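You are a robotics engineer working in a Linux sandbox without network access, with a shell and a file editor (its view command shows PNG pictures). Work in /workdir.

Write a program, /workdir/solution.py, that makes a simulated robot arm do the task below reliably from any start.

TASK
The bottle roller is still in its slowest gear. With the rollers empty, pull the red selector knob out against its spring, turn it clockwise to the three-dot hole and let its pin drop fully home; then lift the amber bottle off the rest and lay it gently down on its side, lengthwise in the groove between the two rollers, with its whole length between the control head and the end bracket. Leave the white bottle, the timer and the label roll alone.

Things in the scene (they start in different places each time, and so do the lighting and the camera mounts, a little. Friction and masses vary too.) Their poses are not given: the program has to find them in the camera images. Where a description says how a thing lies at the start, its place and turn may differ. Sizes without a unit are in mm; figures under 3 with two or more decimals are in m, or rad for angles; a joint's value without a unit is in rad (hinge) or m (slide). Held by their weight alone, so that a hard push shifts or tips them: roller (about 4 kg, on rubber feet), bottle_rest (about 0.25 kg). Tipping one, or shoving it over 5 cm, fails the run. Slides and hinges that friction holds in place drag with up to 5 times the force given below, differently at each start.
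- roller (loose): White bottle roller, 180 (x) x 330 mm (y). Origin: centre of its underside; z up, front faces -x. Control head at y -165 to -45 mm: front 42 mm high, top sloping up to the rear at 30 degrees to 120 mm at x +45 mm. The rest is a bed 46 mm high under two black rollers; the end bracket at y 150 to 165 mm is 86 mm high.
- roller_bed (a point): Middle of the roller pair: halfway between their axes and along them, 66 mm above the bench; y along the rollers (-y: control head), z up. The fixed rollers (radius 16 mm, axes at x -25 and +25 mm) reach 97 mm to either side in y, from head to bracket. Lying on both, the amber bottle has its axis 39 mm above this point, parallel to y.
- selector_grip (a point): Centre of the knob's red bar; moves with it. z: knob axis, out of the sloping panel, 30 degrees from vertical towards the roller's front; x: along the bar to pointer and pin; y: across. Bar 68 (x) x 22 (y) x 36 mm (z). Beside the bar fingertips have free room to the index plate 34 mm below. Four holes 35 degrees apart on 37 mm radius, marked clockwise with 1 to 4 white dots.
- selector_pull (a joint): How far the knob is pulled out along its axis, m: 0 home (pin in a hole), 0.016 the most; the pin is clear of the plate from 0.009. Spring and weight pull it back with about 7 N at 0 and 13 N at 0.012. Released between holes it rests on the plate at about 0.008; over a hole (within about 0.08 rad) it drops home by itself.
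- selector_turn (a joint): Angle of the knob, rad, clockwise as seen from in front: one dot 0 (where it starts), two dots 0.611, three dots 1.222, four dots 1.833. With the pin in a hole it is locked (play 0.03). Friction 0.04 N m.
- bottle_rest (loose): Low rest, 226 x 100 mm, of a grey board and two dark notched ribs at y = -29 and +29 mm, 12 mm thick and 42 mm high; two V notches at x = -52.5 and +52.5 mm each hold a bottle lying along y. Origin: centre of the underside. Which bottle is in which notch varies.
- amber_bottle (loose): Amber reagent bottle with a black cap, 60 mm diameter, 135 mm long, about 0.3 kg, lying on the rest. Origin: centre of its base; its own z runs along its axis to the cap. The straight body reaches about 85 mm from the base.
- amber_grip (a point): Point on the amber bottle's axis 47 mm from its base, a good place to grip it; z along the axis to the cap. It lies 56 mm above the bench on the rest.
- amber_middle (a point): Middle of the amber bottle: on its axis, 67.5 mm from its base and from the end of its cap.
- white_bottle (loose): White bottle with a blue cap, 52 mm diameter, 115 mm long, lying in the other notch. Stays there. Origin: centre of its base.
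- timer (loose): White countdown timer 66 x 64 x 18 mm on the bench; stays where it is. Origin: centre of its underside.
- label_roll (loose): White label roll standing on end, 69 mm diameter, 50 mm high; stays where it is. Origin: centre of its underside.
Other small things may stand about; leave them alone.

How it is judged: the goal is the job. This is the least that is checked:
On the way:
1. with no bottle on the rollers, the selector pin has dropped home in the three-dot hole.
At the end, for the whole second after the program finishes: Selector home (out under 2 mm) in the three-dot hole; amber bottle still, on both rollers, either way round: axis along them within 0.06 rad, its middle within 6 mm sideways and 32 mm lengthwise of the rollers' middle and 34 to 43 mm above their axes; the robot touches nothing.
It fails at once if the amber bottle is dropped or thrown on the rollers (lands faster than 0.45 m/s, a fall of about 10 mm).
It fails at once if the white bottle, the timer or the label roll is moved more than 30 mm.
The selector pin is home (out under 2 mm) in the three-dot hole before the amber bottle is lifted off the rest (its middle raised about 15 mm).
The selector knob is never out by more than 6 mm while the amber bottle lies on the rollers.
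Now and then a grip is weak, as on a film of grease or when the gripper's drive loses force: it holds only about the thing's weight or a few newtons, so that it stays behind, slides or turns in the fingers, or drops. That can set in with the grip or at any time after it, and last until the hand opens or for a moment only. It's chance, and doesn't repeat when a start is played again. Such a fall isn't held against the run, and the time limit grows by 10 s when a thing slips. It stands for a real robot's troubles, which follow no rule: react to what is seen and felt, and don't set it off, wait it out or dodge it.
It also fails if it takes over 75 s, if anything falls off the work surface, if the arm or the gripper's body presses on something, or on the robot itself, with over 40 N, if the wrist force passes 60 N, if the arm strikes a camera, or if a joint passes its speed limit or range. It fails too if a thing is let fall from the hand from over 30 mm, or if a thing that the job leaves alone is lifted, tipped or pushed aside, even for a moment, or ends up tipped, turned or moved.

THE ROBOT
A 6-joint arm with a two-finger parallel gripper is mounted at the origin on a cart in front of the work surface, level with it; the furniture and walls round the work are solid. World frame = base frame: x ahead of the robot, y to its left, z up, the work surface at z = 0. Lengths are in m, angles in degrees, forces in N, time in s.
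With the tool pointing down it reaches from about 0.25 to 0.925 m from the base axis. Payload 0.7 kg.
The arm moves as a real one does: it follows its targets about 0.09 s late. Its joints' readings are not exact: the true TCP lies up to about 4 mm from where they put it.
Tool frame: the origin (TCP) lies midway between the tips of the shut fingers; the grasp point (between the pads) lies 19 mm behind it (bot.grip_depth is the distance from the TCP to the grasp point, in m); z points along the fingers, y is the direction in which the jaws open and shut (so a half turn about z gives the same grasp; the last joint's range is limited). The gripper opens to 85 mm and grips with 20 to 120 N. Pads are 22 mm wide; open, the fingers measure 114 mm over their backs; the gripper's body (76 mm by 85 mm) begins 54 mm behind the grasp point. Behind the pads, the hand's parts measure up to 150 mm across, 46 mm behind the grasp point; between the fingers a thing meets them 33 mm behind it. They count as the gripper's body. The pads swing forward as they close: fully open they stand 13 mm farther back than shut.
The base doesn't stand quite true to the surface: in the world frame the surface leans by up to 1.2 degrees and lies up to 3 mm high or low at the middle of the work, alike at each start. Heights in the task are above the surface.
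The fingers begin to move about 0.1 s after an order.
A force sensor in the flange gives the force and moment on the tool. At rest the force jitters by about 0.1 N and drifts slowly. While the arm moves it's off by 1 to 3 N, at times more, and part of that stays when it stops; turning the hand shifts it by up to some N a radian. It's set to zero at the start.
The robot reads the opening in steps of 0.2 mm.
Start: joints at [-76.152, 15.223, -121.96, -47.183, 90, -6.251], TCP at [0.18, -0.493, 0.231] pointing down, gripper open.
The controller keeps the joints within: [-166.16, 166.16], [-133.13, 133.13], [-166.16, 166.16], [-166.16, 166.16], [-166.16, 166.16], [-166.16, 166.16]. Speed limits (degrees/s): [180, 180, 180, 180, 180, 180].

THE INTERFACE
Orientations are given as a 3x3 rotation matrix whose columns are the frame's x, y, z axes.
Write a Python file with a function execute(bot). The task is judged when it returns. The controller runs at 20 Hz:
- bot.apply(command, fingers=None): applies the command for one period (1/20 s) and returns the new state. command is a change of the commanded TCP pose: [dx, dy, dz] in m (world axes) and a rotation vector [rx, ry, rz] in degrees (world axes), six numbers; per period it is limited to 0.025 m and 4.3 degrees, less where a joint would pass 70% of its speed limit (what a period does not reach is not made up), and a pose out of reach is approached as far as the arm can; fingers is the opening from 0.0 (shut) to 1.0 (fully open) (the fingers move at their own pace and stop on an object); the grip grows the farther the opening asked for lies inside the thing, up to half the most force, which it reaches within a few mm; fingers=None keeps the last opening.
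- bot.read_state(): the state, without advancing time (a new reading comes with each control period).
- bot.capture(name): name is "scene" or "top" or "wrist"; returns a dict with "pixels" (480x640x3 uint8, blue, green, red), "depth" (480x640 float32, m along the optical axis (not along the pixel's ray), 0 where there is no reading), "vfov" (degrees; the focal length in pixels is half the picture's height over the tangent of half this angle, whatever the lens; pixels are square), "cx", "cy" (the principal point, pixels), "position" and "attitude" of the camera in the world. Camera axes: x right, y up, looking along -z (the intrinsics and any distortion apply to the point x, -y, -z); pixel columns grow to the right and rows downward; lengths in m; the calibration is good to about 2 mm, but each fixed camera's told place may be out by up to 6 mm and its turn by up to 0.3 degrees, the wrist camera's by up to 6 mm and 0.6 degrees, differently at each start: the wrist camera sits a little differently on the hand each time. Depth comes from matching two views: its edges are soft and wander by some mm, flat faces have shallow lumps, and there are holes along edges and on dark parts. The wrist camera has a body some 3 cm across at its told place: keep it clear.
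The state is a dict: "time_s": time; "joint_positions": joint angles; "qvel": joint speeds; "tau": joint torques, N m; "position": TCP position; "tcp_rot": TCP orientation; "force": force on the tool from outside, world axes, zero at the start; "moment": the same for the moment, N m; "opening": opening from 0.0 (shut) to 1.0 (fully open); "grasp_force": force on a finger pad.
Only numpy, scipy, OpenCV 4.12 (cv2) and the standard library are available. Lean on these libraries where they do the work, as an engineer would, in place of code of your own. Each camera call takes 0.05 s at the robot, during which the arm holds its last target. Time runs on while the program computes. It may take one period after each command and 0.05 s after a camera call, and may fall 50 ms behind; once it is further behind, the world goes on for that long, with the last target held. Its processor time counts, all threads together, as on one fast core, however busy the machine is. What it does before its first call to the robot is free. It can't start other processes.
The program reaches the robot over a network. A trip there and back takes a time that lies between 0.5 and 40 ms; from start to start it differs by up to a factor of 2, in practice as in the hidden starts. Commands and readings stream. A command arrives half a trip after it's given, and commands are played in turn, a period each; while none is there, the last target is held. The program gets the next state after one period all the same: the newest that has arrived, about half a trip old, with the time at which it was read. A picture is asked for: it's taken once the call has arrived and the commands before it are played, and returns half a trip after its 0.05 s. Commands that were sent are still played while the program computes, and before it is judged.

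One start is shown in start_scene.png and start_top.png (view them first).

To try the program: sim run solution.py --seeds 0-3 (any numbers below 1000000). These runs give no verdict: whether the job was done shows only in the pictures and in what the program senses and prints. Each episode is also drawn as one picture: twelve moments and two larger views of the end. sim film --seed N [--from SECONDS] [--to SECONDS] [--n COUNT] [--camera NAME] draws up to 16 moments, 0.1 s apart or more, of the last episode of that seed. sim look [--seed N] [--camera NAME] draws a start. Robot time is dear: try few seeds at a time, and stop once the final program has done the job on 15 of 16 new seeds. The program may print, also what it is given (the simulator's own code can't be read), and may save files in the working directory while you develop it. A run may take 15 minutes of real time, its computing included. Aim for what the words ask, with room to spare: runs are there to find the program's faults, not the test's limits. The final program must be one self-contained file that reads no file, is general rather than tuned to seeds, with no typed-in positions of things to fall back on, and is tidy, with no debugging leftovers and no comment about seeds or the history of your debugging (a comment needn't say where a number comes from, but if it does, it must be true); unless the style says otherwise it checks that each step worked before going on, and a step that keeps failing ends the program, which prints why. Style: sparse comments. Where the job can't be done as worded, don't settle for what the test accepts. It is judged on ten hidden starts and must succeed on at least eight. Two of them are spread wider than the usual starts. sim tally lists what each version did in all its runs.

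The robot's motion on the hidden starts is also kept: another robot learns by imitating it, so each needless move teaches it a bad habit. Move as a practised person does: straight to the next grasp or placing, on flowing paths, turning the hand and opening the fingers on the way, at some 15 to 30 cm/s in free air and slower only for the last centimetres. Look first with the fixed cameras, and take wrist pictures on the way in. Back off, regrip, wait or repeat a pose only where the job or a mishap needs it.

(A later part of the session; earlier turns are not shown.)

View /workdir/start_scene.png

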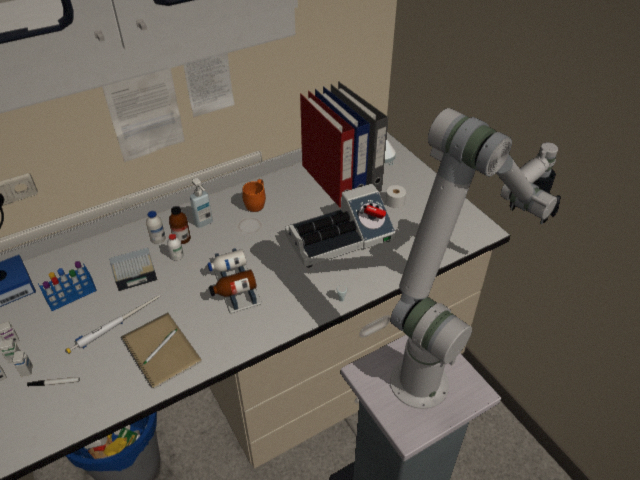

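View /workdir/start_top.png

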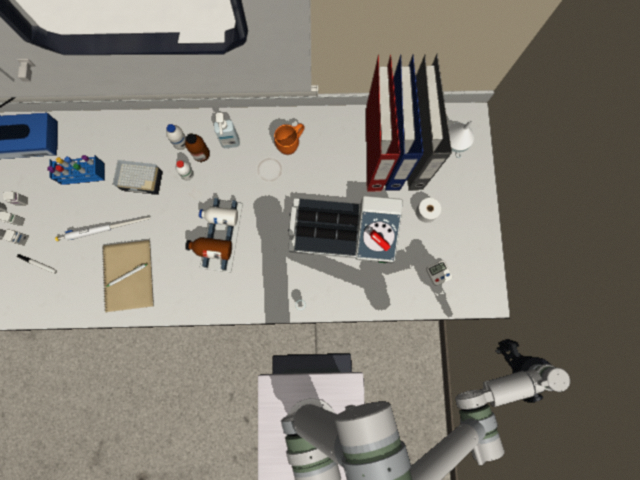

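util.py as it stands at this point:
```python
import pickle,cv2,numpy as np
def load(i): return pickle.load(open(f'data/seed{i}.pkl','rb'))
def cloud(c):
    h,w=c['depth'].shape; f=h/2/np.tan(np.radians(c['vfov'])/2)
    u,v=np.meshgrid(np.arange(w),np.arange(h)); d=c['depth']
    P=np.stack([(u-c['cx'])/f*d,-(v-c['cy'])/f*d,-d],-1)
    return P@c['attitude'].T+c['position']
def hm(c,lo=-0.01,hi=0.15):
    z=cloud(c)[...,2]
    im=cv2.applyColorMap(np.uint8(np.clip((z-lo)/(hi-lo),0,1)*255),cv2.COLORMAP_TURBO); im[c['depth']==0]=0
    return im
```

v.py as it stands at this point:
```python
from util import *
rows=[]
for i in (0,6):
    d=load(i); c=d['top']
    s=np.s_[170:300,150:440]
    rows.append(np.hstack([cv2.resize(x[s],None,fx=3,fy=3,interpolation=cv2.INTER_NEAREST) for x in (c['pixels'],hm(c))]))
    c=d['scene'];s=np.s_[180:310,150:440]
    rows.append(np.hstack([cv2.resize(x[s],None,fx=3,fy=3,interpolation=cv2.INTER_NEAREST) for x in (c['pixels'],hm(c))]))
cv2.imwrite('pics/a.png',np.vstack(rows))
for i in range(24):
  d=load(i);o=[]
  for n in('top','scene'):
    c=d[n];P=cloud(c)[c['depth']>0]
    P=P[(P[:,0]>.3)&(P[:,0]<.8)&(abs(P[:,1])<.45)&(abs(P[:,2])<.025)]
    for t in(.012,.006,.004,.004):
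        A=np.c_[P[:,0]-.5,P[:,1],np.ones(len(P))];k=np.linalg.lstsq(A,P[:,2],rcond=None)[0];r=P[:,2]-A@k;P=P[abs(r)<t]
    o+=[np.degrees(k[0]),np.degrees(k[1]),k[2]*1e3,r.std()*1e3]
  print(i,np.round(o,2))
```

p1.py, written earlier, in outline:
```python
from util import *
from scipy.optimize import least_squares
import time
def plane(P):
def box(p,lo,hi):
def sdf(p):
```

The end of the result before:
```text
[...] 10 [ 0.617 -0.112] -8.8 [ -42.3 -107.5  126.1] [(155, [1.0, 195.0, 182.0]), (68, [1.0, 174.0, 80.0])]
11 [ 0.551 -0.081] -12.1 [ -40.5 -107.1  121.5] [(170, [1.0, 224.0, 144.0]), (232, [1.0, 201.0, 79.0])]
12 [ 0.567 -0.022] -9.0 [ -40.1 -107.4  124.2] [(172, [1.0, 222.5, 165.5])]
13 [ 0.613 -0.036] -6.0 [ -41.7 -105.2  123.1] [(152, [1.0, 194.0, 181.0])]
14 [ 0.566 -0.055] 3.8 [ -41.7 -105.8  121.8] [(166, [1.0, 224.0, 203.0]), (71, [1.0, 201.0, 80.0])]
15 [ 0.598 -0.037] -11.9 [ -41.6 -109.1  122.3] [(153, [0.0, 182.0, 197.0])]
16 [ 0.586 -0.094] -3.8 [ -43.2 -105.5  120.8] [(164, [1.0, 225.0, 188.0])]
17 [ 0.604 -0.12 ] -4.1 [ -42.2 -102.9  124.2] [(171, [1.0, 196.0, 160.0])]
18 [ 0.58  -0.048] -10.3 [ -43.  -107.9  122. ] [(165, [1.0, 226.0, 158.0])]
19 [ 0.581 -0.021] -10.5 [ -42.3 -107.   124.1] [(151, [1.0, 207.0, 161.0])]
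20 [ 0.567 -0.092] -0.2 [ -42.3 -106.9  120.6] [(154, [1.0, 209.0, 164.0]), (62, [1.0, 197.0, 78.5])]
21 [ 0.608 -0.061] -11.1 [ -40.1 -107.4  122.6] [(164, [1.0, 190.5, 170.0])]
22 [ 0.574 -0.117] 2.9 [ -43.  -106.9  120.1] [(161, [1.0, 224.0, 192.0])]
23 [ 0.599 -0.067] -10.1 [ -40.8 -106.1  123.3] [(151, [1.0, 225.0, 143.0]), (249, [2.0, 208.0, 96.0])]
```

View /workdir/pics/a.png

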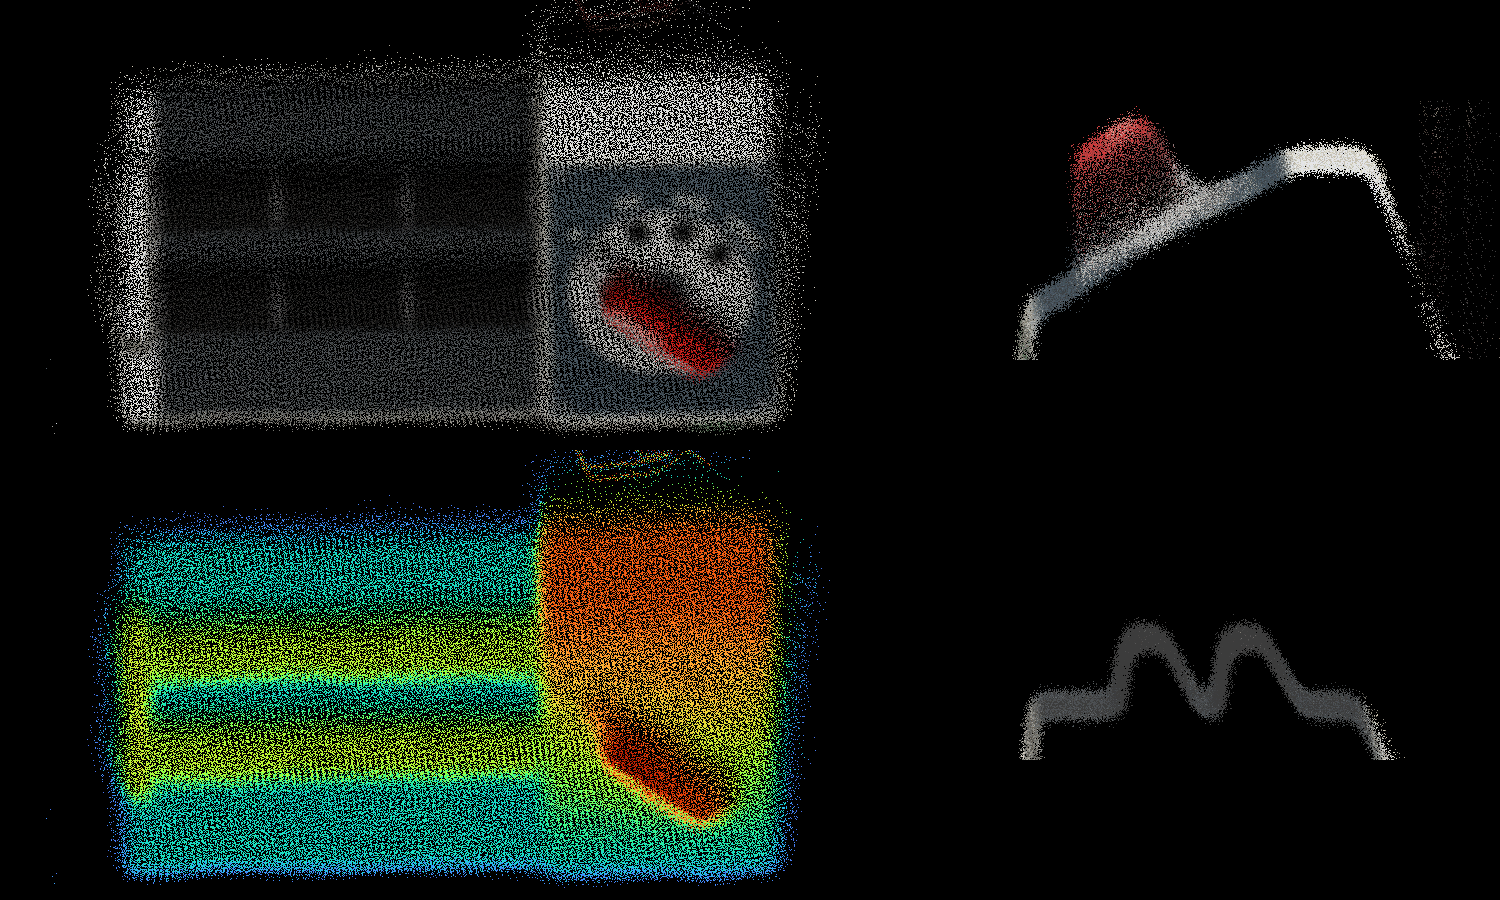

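```bash
cd /workdir; mkdir -p w; cat > ex1.py <<'E'
import sys; sys.path.insert(0,'/workdir')
import numpy as np, pickle, cv2
from scipy.spatial.transform import Rotation as Ro
from scipy.optimize import least_squares
E
sed -n '/^def cloud/,/^    return P@/p' util.py >> ex1.py; sed -n '/^def plane/,/^if __name/p' p1.py | head -n -1 >> ex1.py
cat >> ex1.py <<'E'
def execute(bot):
    c=bot.capture('top');P=cloud(c);k=plane(P[c['depth']>0])
    n=np.array([-k[0],-k[1],1]);n/=np.linalg.norm(n);ex=np.cross([0,1,0],n);ex/=np.linalg.norm(ex);R=np.c_[ex,np.cross(n,ex),n]
    P=(P-[0,0,k[2]])@R
    hsv=cv2.cvtColor(c['pixels'],cv2.COLOR_BGR2HSV).astype(int)
    red=((hsv[...,0]<5)|(hsv[...,0]>172))&(hsv[...,1]>140)&(hsv[...,2]>110)&(P[...,2]>.08)&(P[...,2]<.15)&(c['depth']>0)
    q=np.median(P[red],0)
    m=(np.hypot(P[...,0]-q[0],P[...,1]-q[1]-.1)<.21)&(P[...,2]>.02)&(P[...,2]<.15)&(c['depth']>0)
    x=least_squares(lambda x:sdf(loc(P[m&~red],x)),[q[0]+.03,q[1]+.105,0],loss='cauchy',f_scale=.003).x
    am=(hsv[...,0]>=5)&(hsv[...,0]<16)&(hsv[...,1]>130)&(P[...,2]>.05)&(P[...,2]<.095)&(P[...,0]<.68)&(P[...,1]>0)
    b=R@np.median(P[am],0)
    Rr=R@Ro.from_euler('z',x[2]).as_matrix();o=R@[x[0],x[1],0]+[0,0,k[2]]
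    Rk=Rr@Ro.from_euler('YZ',[-30,52.5],degrees=True).as_matrix();g=o+Rr@[-.038,-.105,.115]
    F=np.diag([1,-1,-1.])
    s=bot.read_state();cur=[s['position'],s['tcp_rot']];log=[];caps=[('top',c,s)]
    def go(p,Rt,T,shots=(),f=None):
        p0,R0=cur;rv=Ro.from_matrix(Rt@R0.T).as_rotvec();N=int(T*20)
        for i in range(1,N+1):
            u=i/N;u=u*u*(3-2*u)
            pn=p0+(p-p0)*u;Rn=Ro.from_rotvec(rv*u).as_matrix()@R0
            s=bot.apply(np.r_[pn-cur[0],Ro.from_matrix(Rn@cur[1].T).as_rotvec(degrees=True)],f);cur[:]=pn,Rn;log.append((pn,Rn,s))
            if i in shots: caps.append(('w',bot.capture('wrist'),bot.read_state()))
    go(g+Rk[:,2]*.13,Rk@F,2.5,(35,42,50),.6)
    go(g+Rk[:,2]*.05,Rk@F,.7,(7,14))
    go(cur[0],cur[1],.4,(8,))
    Rk3=Rk@Ro.from_euler('z',-70,degrees=True).as_matrix()
    go(g+Rk[:,2]*.05,Rk3@F,1.3,(26,))
    go(o+Rr@[0,.05,.23],Ro.from_euler('z',30,degrees=True).as_matrix()@F,1.2,(12,24),1.)
    go(b+[0,0,.1],Ro.from_euler('z',90,degrees=True).as_matrix()@F,1.4,(14,21,28))
    go(cur[0],cur[1],.4,(8,))
    caps.append(('top',bot.capture('top'),s))
    pickle.dump(dict(caps=caps,log=log,o=o,Rr=Rr),open('/workdir/w/e%d.pkl'%(c['position'][0]*1e8),'wb'))
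E
sim run ex1.py --seeds 0-2; ls w pics
cat > v.py <<'E'
from util import *
import glob
d=pickle.load(open(sorted(glob.glob('w/e*'))[0],'rb'))
ims=[c['pixels'] for n,c,s in d['caps'][1:]];hs=[hm(c) for n,c,s in d['caps'][1:]]
for nm,L in(('a',ims),('b',hs)):
    L=L+[L[0]*0]*(16-len(L))
    cv2.imwrite(f'pics/{nm}.png',cv2.resize(np.vstack([np.hstack(L[i:i+4]) for i in range(0,16,4)]),None,fx=.75,fy=.75,interpolation=cv2.INTER_AREA))
for p,R,s in d['log'][::4]: print(round(s['time_s'],2),np.round((s['position']-p)*1e3,1),np.round(s['force'],1),np.round(s['moment'],2),np.round(s['joint_positions']),round(s['opening'],2))
E
python3 v.py
```

View /workdir/pics/a.png

View /workdir/pics/b.png

```text
seed 0: ran (10.37 s, 0.2 s of it while the program computed)
  peaks (forces smoothed over 0.04 s; joint_speed as a share of its limit): {'wrist_N': 3.34, 'joint_speed': 0.54}
seed 1: ran (10.22 s, 0.09 s of it while the program computed)
  peaks (forces smoothed over 0.04 s; joint_speed as a share of its limit): {'wrist_N': 2.19, 'joint_speed': 0.47}
seed 2: ran (10.3 s, 0.13 s of it while the program computed)
  peaks (forces smoothed over 0.04 s; joint_speed as a share of its limit): {'wrist_N': 2.58, 'joint_speed': 0.55}
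seed 0 drawn, picture: /workdir/pics/film_29_0.png
seed 1 drawn, picture: /workdir/pics/film_29_1.png
seed 2 drawn, picture: /workdir/pics/film_29_2.png
3 run
pics:
a.png
film_29_0.png
film_29_1.png
film_29_2.png
m0.png
m1.png

w:
e28388173.pkl
e29758225.pkl
e29781038.pkl
0.24 [-0.3 -0.4  0. ] [ 0.2 -0.   0. ] [ 0. -0. -0.] [ -76.   15. -122.  -47.   90.   -6.] 1.0
0.44 [-5.8 -8.1  1.5] [-0.1 -1.4 -0.7] [-0.04  0.02 -0.01] [ -76.   15. -122.  -48.   90.   -7.] 0.8
0.64 [ -9.3 -11.    1. ] [-1.4  0.6  0. ] [0.01 0.01 0.  ] [ -74.   14. -125.  -51.   90.  -10.] 0.6
0.84 [-12.2 -14.6   1.2] [ 0.4 -0.1  0.2] [0.04 0.03 0.  ] [ -72.   13. -129.  -56.   91.  -15.] 0.6
1.04 [-14.4 -17.2   1.4] [-0.8 -0.4  1.1] [0.07 0.04 0.  ] [ -68.   12. -133.  -62.   92.  -22.] 0.6
1.24 [-15.8 -18.9   1.5] [0.2 1.  0.1] [ 0.09  0.09 -0.01] [ -64.   12. -138.  -70.   93.  -29.] 0.6
1.44 [-16.3 -19.8   4.4] [-0.5  1.7 -1.5] [ 0.11  0.12 -0.01] [ -60.   12. -142.  -78.   95.  -37.] 0.6
1.64 [-16.  -19.5   5.1] [ 0.8  1.  -0.6] [ 0.11  0.18 -0.  ] [ -55.   13. -145.  -86.   97.  -45.] 0.6
1.84 [-14.9 -18.3   5. ] [ 1.1  1.9 -0.7] [ 0.11  0.22 -0.01] [ -49.   15. -147.  -94.   98.  -53.] 0.6
2.11 [-11.  -13.5   3.9] [-1.6  0.2 -1.7] [ 0.04  0.28 -0.05] [ -44.   18. -148. -100.  100.  -60.] 0.6
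2.31 [-10.5 -13.2   4.1] [-0.4  2.7 -0.1] [ 0.07  0.27 -0.01] [ -41.   20. -149. -104.  101.  -66.] 0.6
2.58 [-8.3 -7.3  1.7] [-2.3  2.3  1.4] [ 0.04  0.32 -0.02] [ -38.   22. -149. -107.  102.  -71.] 0.6
2.77 [-3.4 -2.8  0.4] [-1.5  3.3 -1.2] [0.05 0.3  0.  ] [ -36.   23. -148. -108.  103.  -74.] 0.6
3.03 [-3.8  0.4  7.9] [-2.2  1.6  0.5] [ 0.03  0.31 -0.01] [ -35.   24. -148. -109.  103.  -74.] 0.6
3.23 [-7.8  1.  16.4] [-1.8 -0.   0.1] [ 0.02  0.31 -0.02] [ -35.   28. -147. -113.  103.  -74.] 0.6
3.5 [-6.7  0.7 14.2] [-1.9  2.1  0.8] [ 0.03  0.29 -0.02] [ -34.   35. -145. -118.  102.  -73.] 0.6
3.76 [-0.3  0.1 -0.4] [-2.6  2.6  0.1] [ 0.02  0.3  -0.03] [ -33.   40. -144. -121.  102.  -72.] 0.6
3.96 [-0.1 -0.1 -0.2] [-2.3  2.5  0.8] [ 0.01  0.3  -0.02] [ -33.   40. -144. -121.  102.  -72.] 0.6
4.22 [-0.1 -0.2 -0.2] [-1.9  2.6  0.9] [ 0.01  0.3  -0.01] [ -33.   40. -144. -121.  102.  -72.] 0.6
4.42 [-0.1 -0.2 -0.2] [-2.7  2.5  0.3] [ 0.01  0.31 -0.02] [ -33.   40. -144. -121.  102.  -69.] 0.6
4.62 [-0.1 -0.3 -0.2] [-2.   1.3  0.8] [ 0.02  0.31 -0.02] [ -33.   40. -144. -121.  102.  -60.] 0.6
4.83 [-0.1 -0.4 -0. ] [-1.2  3.5 -0.2] [ 0.02  0.32 -0.02] [ -33.   40. -144. -121.  102.  -45.] 0.6
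5.03 [-0.1 -0.5  0.1] [-1.   1.4 -0.5] [ 0.04  0.32 -0.02] [ -33.   40. -144. -121.  102.  -29.] 0.6
5.22 [-0.1 -0.5  0.1] [-0.4  1.4 -0.1] [ 0.03  0.33 -0.01] [ -33.   40. -144. -121.  102.  -15.] 0.6
5.42 [-0.1 -0.6  0.1] [-0.8  2.3  0.9] [ 0.04  0.34 -0.02] [ -33.   40. -144. -121.  102.   -5.] 0.6
5.69 [-3.1 -5.4 -3. ] [-0.6  1.   0.6] [ 0.01  0.36 -0.04] [ -33.   39. -144. -120.  102.   -2.] 0.64
5.89 [ -8.6 -13.7  -9. ] [ 0.  -1.   0.4] [-0.    0.33 -0.03] [ -31.   35. -142. -111.  101.   -7.] 0.96
6.09 [-10.8 -17.9 -10.3] [-2.7 -0.1  0.4] [-0.03  0.25 -0.01] [ -26.   28. -137.  -94.   99.  -16.] 1.0
6.36 [-11.2 -17.2 -10.1] [-3.1  2.6 -2. ] [-0.07  0.23 -0.03] [ -21.   23. -129.  -74.   96.  -25.] 1.0
6.56 [ -7.7 -14.   -6.8] [ 1.3  1.1 -1.1] [-0.01  0.05 -0.01] [ -16.   21. -121.  -58.   93.  -34.] 1.0
6.76 [-2.5 -5.5 -1.9] [ 1.1  2.2 -0.3] [ 0.01 -0.01 -0.  ] [ -12.   21. -115.  -47.   91.  -39.] 1.0
7.03 [ 2.  -9.2  3.5] [-1.   1.7 -0.2] [-0.06  0.   -0.01] [ -11.   21. -113.  -44.   90.  -41.] 1.0
7.22 [  4.3 -24.6   4.8] [-0.9  1.1 -0.1] [-0.05  0.   -0.01] [  -9.   21. -114.  -45.   90.  -44.] 1.0
7.42 [  5.2 -33.    6.7] [-2.2 -1.4 -1.1] [-0.04 -0.02 -0.02] [  -3.   21. -115.  -46.   90.  -48.] 1.0
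7.68 [  3.5 -20.6   6.7] [-2.3  2.5  0.5] [ 0.16  0.01 -0.02] [   5.   22. -116.  -48.   90.  -54.] 1.0
7.88 [  2.2 -34.1   5.9] [-4.  -0.8  0.7] [-0.01  0.    0.01] [  10.   23. -116.  -49.   90.  -59.] 1.0
8.15 [  0.  -20.4   3.3] [-2.1 -1.5  0.7] [-0.11 -0.02 -0.  ] [  17.   25. -114.  -50.   90.  -65.] 1.0
8.35 [  0.3 -10.9   2.4] [-2.9  2.8  0.2] [ 0.03 -0.01  0.02] [  20.   27. -113.  -50.   90.  -68.] 1.0
8.61 [-0.2 -0.2  0.6] [-2.9  0.7 -0.5] [-0.01 -0.02  0.01] [  21.   28. -112.  -50.   90.  -69.] 1.0
8.81 [ 0.  -0.1  0.8] [-2.5  0.3 -0.2] [-0.01 -0.02  0.  ] [  21.   28. -112.  -50.   90.  -69.] 1.0
```

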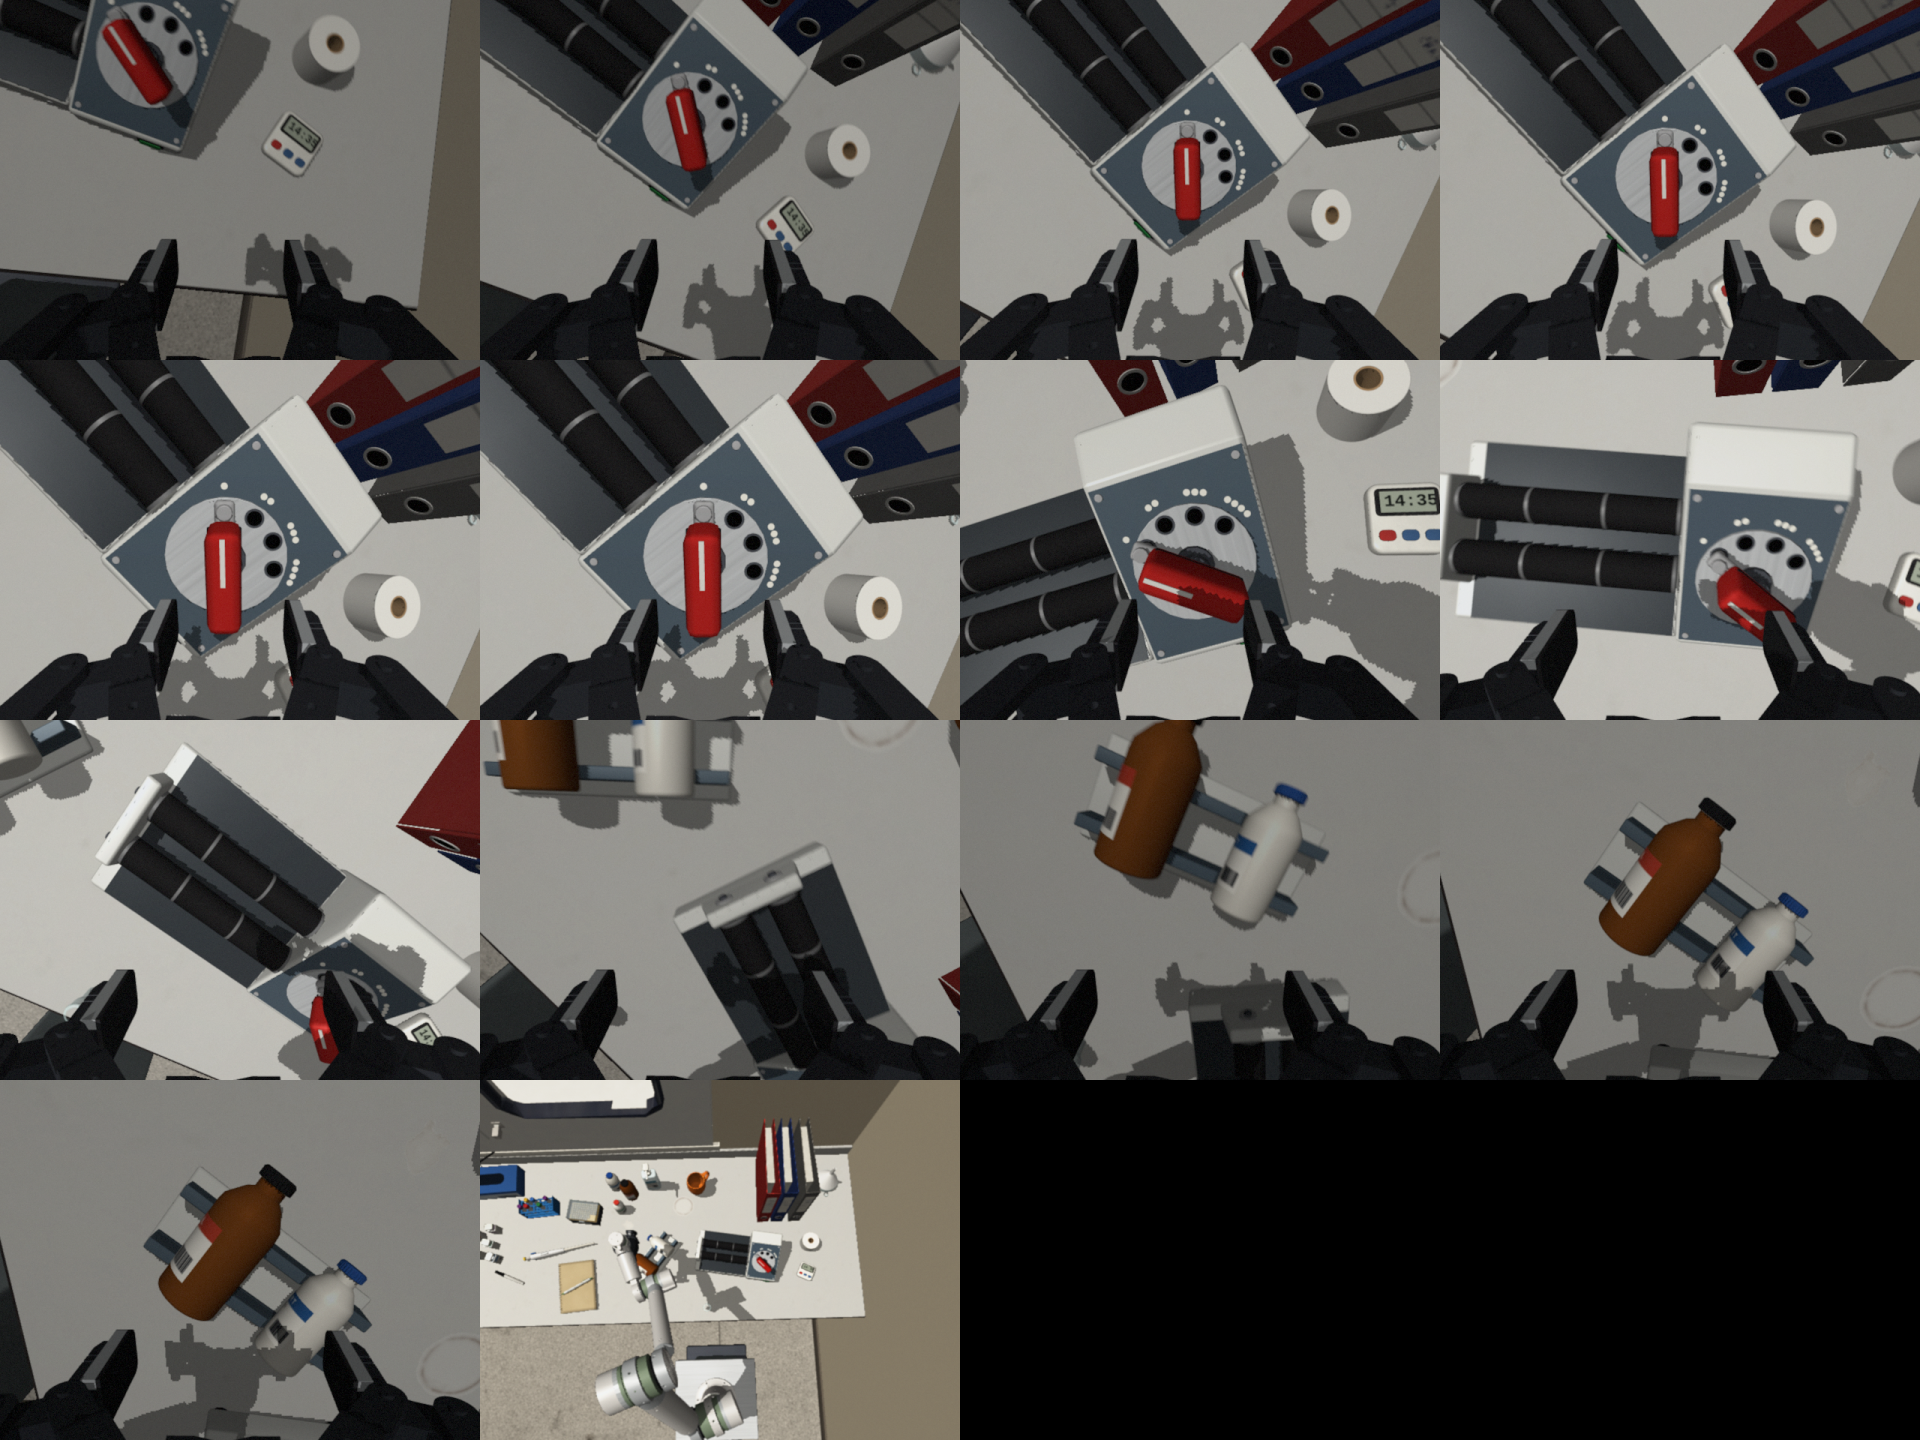

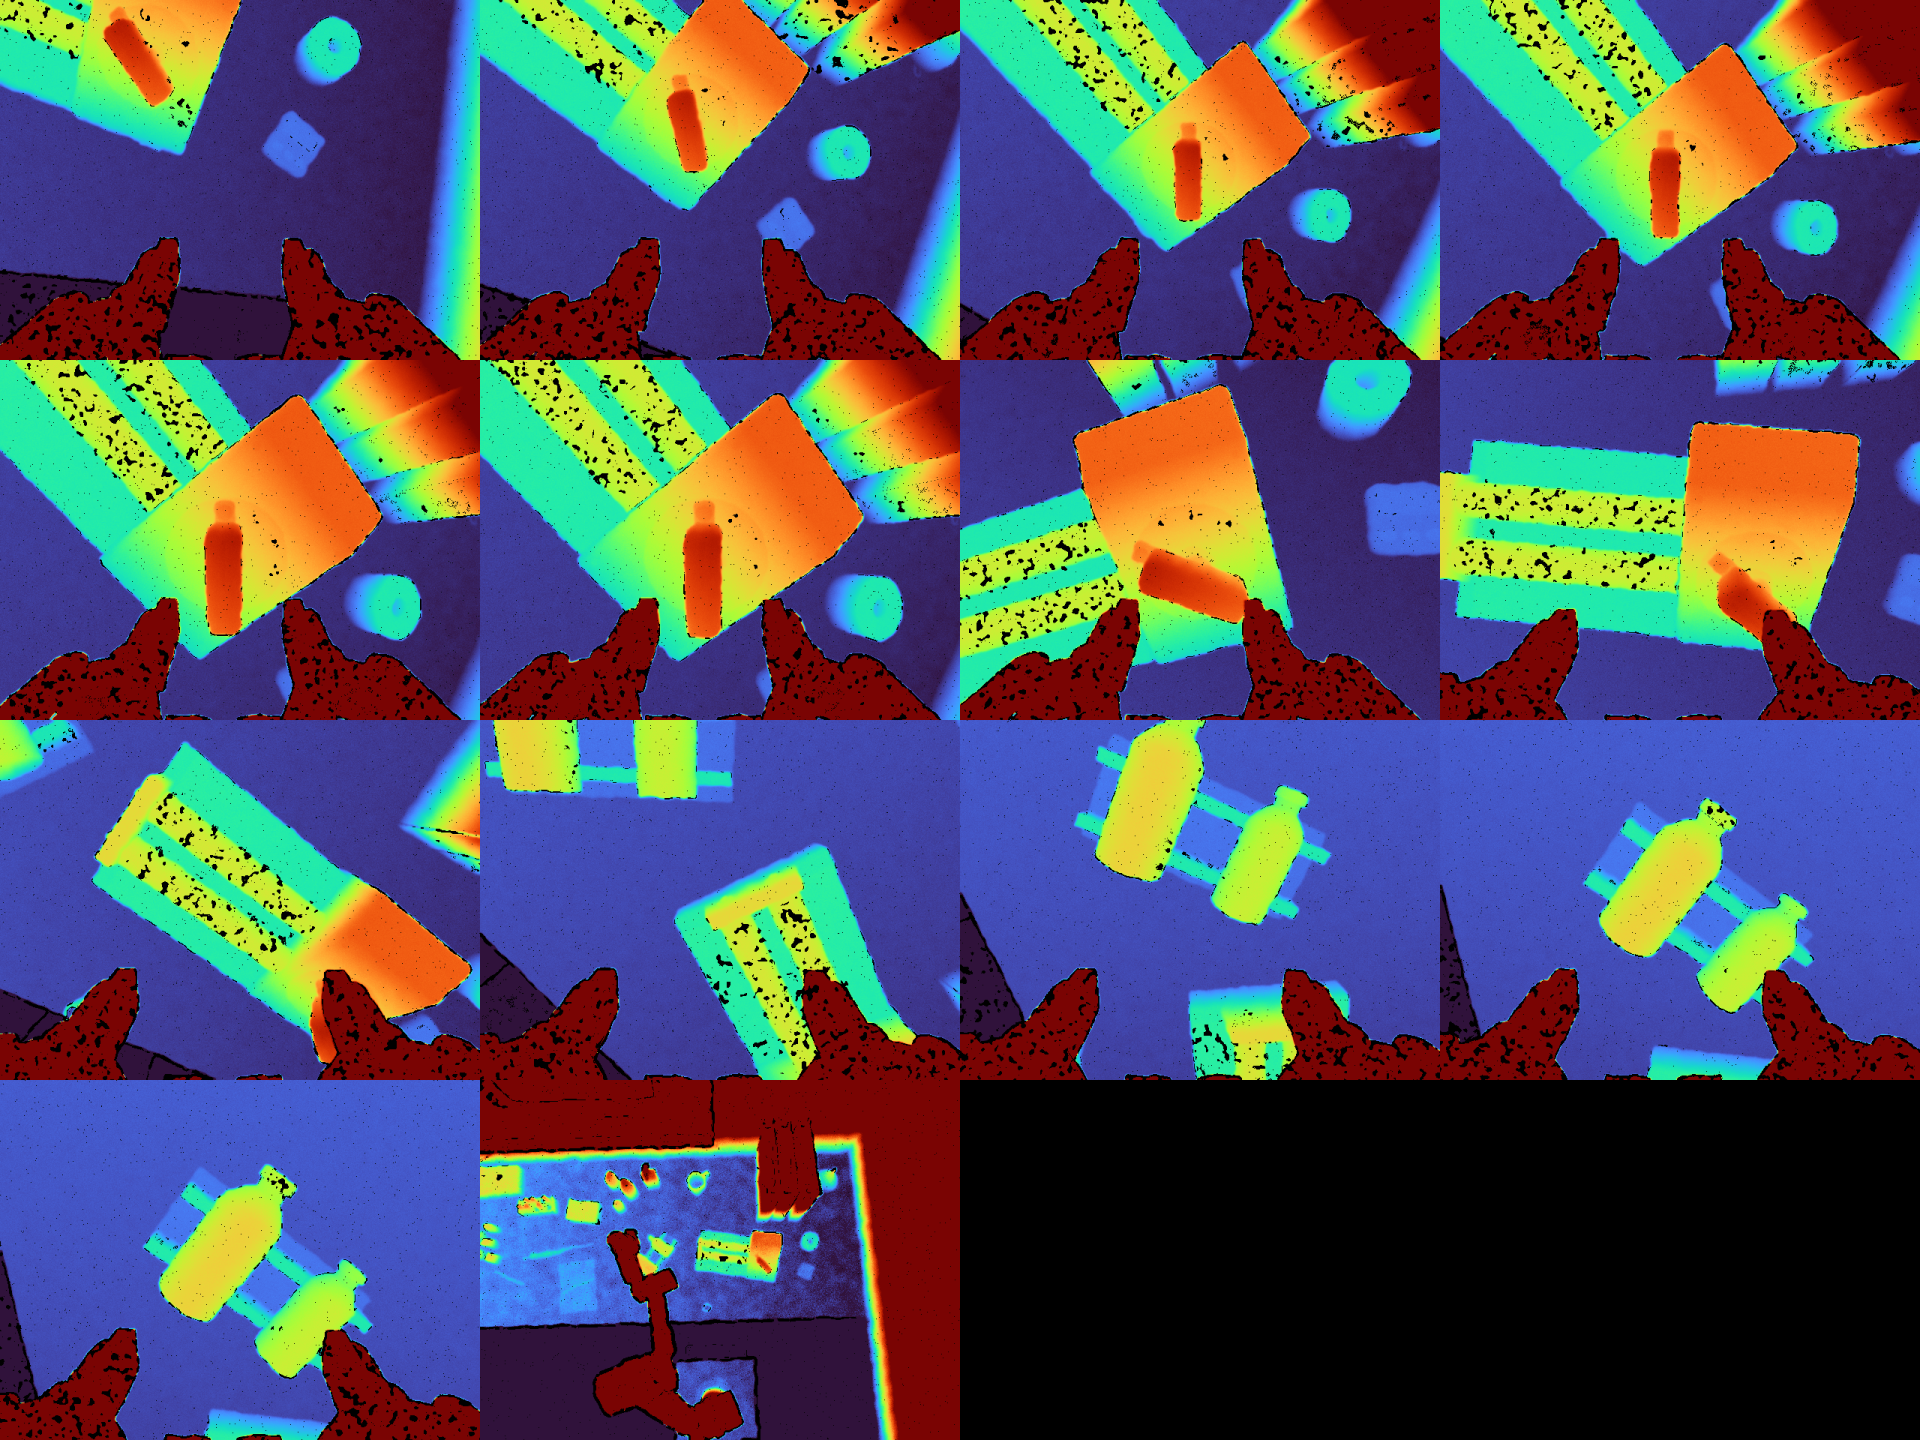

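View /workdir/pics/film_29_2.png

```bash
cd /workdir; cat > p2.py <<'E'
from util import *
from p1 import sdf,box
import glob,time
from scipy.spatial.transform import Rotation as Ro
from scipy.optimize import least_squares
np.set_printoptions(suppress=True,linewidth=200,precision=1)
A=[];B=[];C=[]
for f in sorted(glob.glob('w/e*')):
  d=pickle.load(open(f,'rb'));o,Rr=d['o'],d['Rr'];print(f)
  for j,(n,c,s) in enumerate(d['caps'][1:11]):
    P=(cloud(c)-o)@Rr;ok=c['depth']>0
    hsv=cv2.cvtColor(c['pixels'],cv2.COLOR_BGR2HSV).astype(int)
    red=((hsv[...,0]<5)|(hsv[...,0]>172))&(hsv[...,1]>140)&ok&(np.linalg.norm(P-[-.04,-.105,.12],axis=2)<.06)
    m=ok&(abs(P[...,0])<.105)&(abs(P[...,1])<.18)&(P[...,2]<.135)&(P[...,2]>.02)&(np.linalg.norm(P-[-.03,-.105,.1],axis=2)>.05)
    Q=P[m][::30]
    T=lambda Q,x:(Q-x[:3])@Ro.from_rotvec(x[3:]).as_matrix()
    r=least_squares(lambda x:sdf(T(Q,x)),np.zeros(6),loss='cauchy',f_scale=.001,x_scale=[1,1,1,10,10,10])
    Rk=Ro.from_euler('YZ',[-30,52.5],degrees=True).as_matrix()
    K=(T(P[red],r.x)-[-.04,-.105,.115])@Rk
    if len(K)>100:
      top=K[K[:,2]>np.percentile(K[:,2],90)-.005]
      lo,hi=np.percentile(top,[1,99],axis=0);w,v=np.linalg.eigh(np.cov(top[:,:2].T))
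      ks=((lo+hi)/2*1e3,(hi-lo)*1e3,np.median(top[:,2])*1e3,np.degrees(np.arctan(v[1,1]/v[0,1])))
    else: ks=()
    print(j,r.x[:3]*1e3,np.degrees(r.x[3:]),'%.2f'%(np.median(abs(r.fun))*1e3),*[np.round(k,1) for k in ks], (s['tcp_rot'].T@(c['position']-s['position']))*1e3)
    if j in(2,5,6,7,8):
        m=ok&(abs(P[...,0])<.11)&(abs(P[...,1])<.18)&(P[...,2]<.15);A.append(T(P[m],r.x));C.append(c['pixels'][m])
p=np.vstack(A);c=np.vstack(C)
im=np.full((1100,1600,3),(0,90,0),'u1')
def draw(u,v,ok):
    u=np.int32(u);v=np.int32(v);ok=ok&(u>=0)&(u<1600)&(v>=0)&(v<1100);im[v[ok],u[ok]]=c[ok]
draw(400-p[:,1]*2000,250-p[:,0]*2000,p[:,2]>.01)
K=(p-[-.04,-.105,.115])@Rk
near=np.linalg.norm(K,axis=1)<.075
draw(1200+K[:,0]*5000,250-K[:,2]*5000,near&(abs(K[:,1])<.006))
draw(1200+K[:,1]*5000,750-K[:,2]*5000,near&(abs(K[:,0])<.02))
draw(400+K[:,0]*5000,800-K[:,1]*5000,near&(K[:,2]<-.02)&(abs(K[:,1])<.058))
im[250,850:]=255;im[750,850:]=255;im[:,1200]=255;im[800,:800]=255;im[500:,400]=255
cv2.imwrite('pics/a.png',im)
E
python3 p2.py
```

View /workdir/pics/a.png

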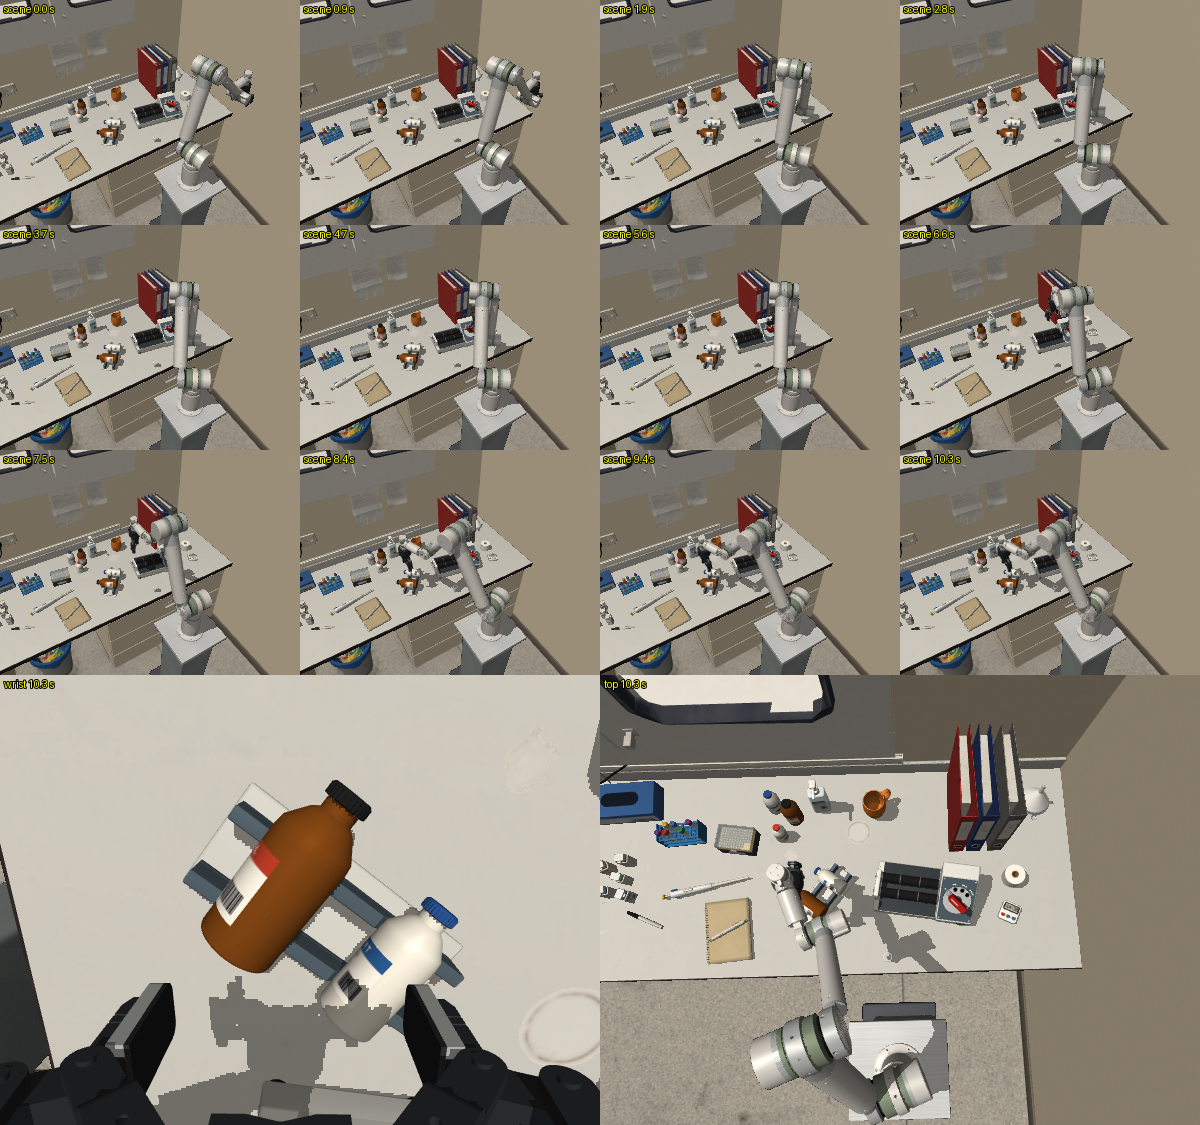

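```text
w/e28388173.pkl
0 [-7.6 -1.2 -1.8] [-0.2  0.2  0.5] 0.74 [-1.7  0.7 16. ] [61.4 19.5  5.7] 16.7 -1.0 [  71.9   14.4 -144.3]
1 [-7.3 -0.9 -1.4] [0.  0.2 0.3] 0.67 [-1.3 -0.4 16. ] [62.8 19.1  5.7] 16.7 -0.5 [  73.3   10.1 -144.9]
2 [-6.5 -4.5 -1. ] [0.  0.2 0.5] 0.68 [ 1.4  2.1 15.9] [62.5 18.9  5.6] 16.8 -0.5 [  77.5    5.4 -144.1]
3 [-6.5 -4.  -1. ] [0.1 0.1 0.3] 0.66 [ 1.1  1.4 15.8] [63.2 18.9  5.6] 16.7 -0.7 [  78.5    5.1 -152.3]
4 [-6.9 -4.4 -0.9] [-0.   0.2  0.4] 0.61 [ 1.3  1.9 15.7] [63.2 19.2  5.5] 16.6 -0.2 [  78.4    5.  -146.4]
5 [-6.8 -4.  -0.8] [0.  0.2 0.4] 0.60 [ 1.1  1.9 15.7] [63.  19.3  5.4] 16.7 -0.5 [  78.3    5.  -143.9]
6 [-10.3   2.7  -2.8] [-0.   0.4  0.4] 0.58 [-0.9 -1.5 15.8] [62.1 19.4  6.1] 16.6 -1.1 [  78.4    4.  -143.9]
7 [-10.5  -0.9  -2.3] [-0.2  0.4  0.7] 0.69 [14.  -4.7 29.8] [37.6 29.3 34.7] 16.5 -7.5 [  66.9   17.3 -143.1]
8 [-8.8 -4.  -1.1] [-0.1  0.2  1. ] 0.69 [12.4 -0.9 22.2] [79.4 21.2 18.4] 17.0 -3.9 [  75.6    6.7 -143. ]
9 [-6.  -5.2 -0.2] [-0.5 -0.1  1.1] 0.68 [  66.8   17.8 -145.9]
w/e29758225.pkl
0 [-1.7  0.8  7.2] [ 0.2 -0.1  0.5] 0.72 [-7.9  0.9 16. ] [52.4 18.8  5.8] 16.7 1.9 [  69.7   13.4 -146.3]
1 [-3.6 -2.6  6.2] [0.1 0.3 0.5] 0.64 [-0.   0.7 15.9] [63.1 19.3  5.5] 16.7 -0.9 [  71.1    8.  -146.5]
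2 [-4.1 -4.8  6.1] [-0.2  0.4  0.9] 0.66 [ 0.1  1.7 15.8] [62.2 19.   5.5] 16.7 -0.7 [  77.2    5.1 -144.7]
3 [-4.1 -4.9  6.2] [-0.1  0.3  0.6] 0.64 [ 0.8  1.3 15.7] [62.9 19.1  5.5] 16.6 -0.5 [  78.5    5.1 -152.2]
4 [-3.9 -5.5  6.7] [-0.   0.3  0.6] 0.61 [ 1.4  1.5 15.7] [62.8 19.6  5.4] 16.7 0.1 [  78.4    5.1 -146.8]
5 [-4.1 -5.6  6.6] [-0.1  0.4  0.8] 0.58 [ 1.1  1.9 15.8] [62.9 19.4  5.3] 16.7 -0.5 [  78.3    5.  -143.9]
6 [-1.3  1.7  8.6] [0.2 0.1 0.8] 0.56 [-1.5 -1.4 15.8] [62.1 19.4  6. ] 16.7 -0.5 [  78.4    3.9 -143.9]
7 [-2.2 -0.9  8.2] [0.1 0.2 1.1] 0.64 [ 0.8 -0.9 23. ] [63.1 18.5 20.7] 16.6 1.0 [  68.5   17.6 -142.9]
8 [-3.1 -2.5  8.2] [0.1 0.3 1.3] 0.66 [ 6.5 -2.2 21.4] [70.5 14.4 17.7] 16.6 2.6 [  76.     7.1 -143.5]
9 [-2.7 -4.9  8.2] [-0.2  0.2  1.4] 0.74 [  72.7   24.2 -146.3]
w/e29781038.pkl
0 [-9.9  4.6  1.1] [0.4 0.5 2. ] 0.64 [-2.9  0.3 16. ] [62.4 19.8  5.8] 16.8 -0.9 [  71.5   14.5 -144.3]
1 [-8.9  0.8  0.5] [0.4 0.7 1.5] 0.61 [ 0.6  1.1 16. ] [62.7 19.5  5.5] 16.7 1.2 [  73.    10.1 -145. ]
2 [-8.5 -0.2  0.4] [0.3 0.7 1.7] 0.65 [ 0.3  1.6 15.8] [63.  18.6  5.5] 16.7 0.2 [  77.4    5.5 -144.2]
3 [-8.3 -0.8  0.7] [0.3 0.7 1.7] 0.65 [ 1.3  1.6 15.9] [63.3 19.1  5.6] 16.7 -0.3 [  78.5    5.1 -152.3]
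4 [-8.  -1.2  1.2] [0.3 0.7 1.7] 0.61 [ 1.5  2.  15.8] [62.6 19.4  5.4] 16.7 0.5 [  78.4    5.  -146.4]
5 [-8.1 -1.1  1.2] [0.3 0.7 1.7] 0.58 [ 1.3  1.7 15.7] [62.7 19.5  5.4] 16.6 0.7 [  78.3    4.9 -143.9]
6 [-10.    5.6   0.4] [0.6 0.1 1.7] 0.57 [-1.4 -2.  15.7] [63.4 19.5  5.7] 16.7 -0.2 [  78.4    4.2 -143.9]
7 [-9.4  1.9  0.4] [0.5 0.4 2. ] 0.66 [12.2 -3.6 23.2] [40.2 26.6 21.3] 16.5 -5.7 [  66.7   17.2 -143.1]
8 [-7.4 -0.5  0.6] [0.4 0.6 2.1] 0.67 [ 3.6 -0.9 15.2] [68.8 21.8  5.9] 16.4 -0.5 [  75.6    6.7 -142.8]
9 [-3.5 -1.7  0.7] [-0.2  0.6  2.3] 0.64 [  62.3   23.3 -145.3]
```

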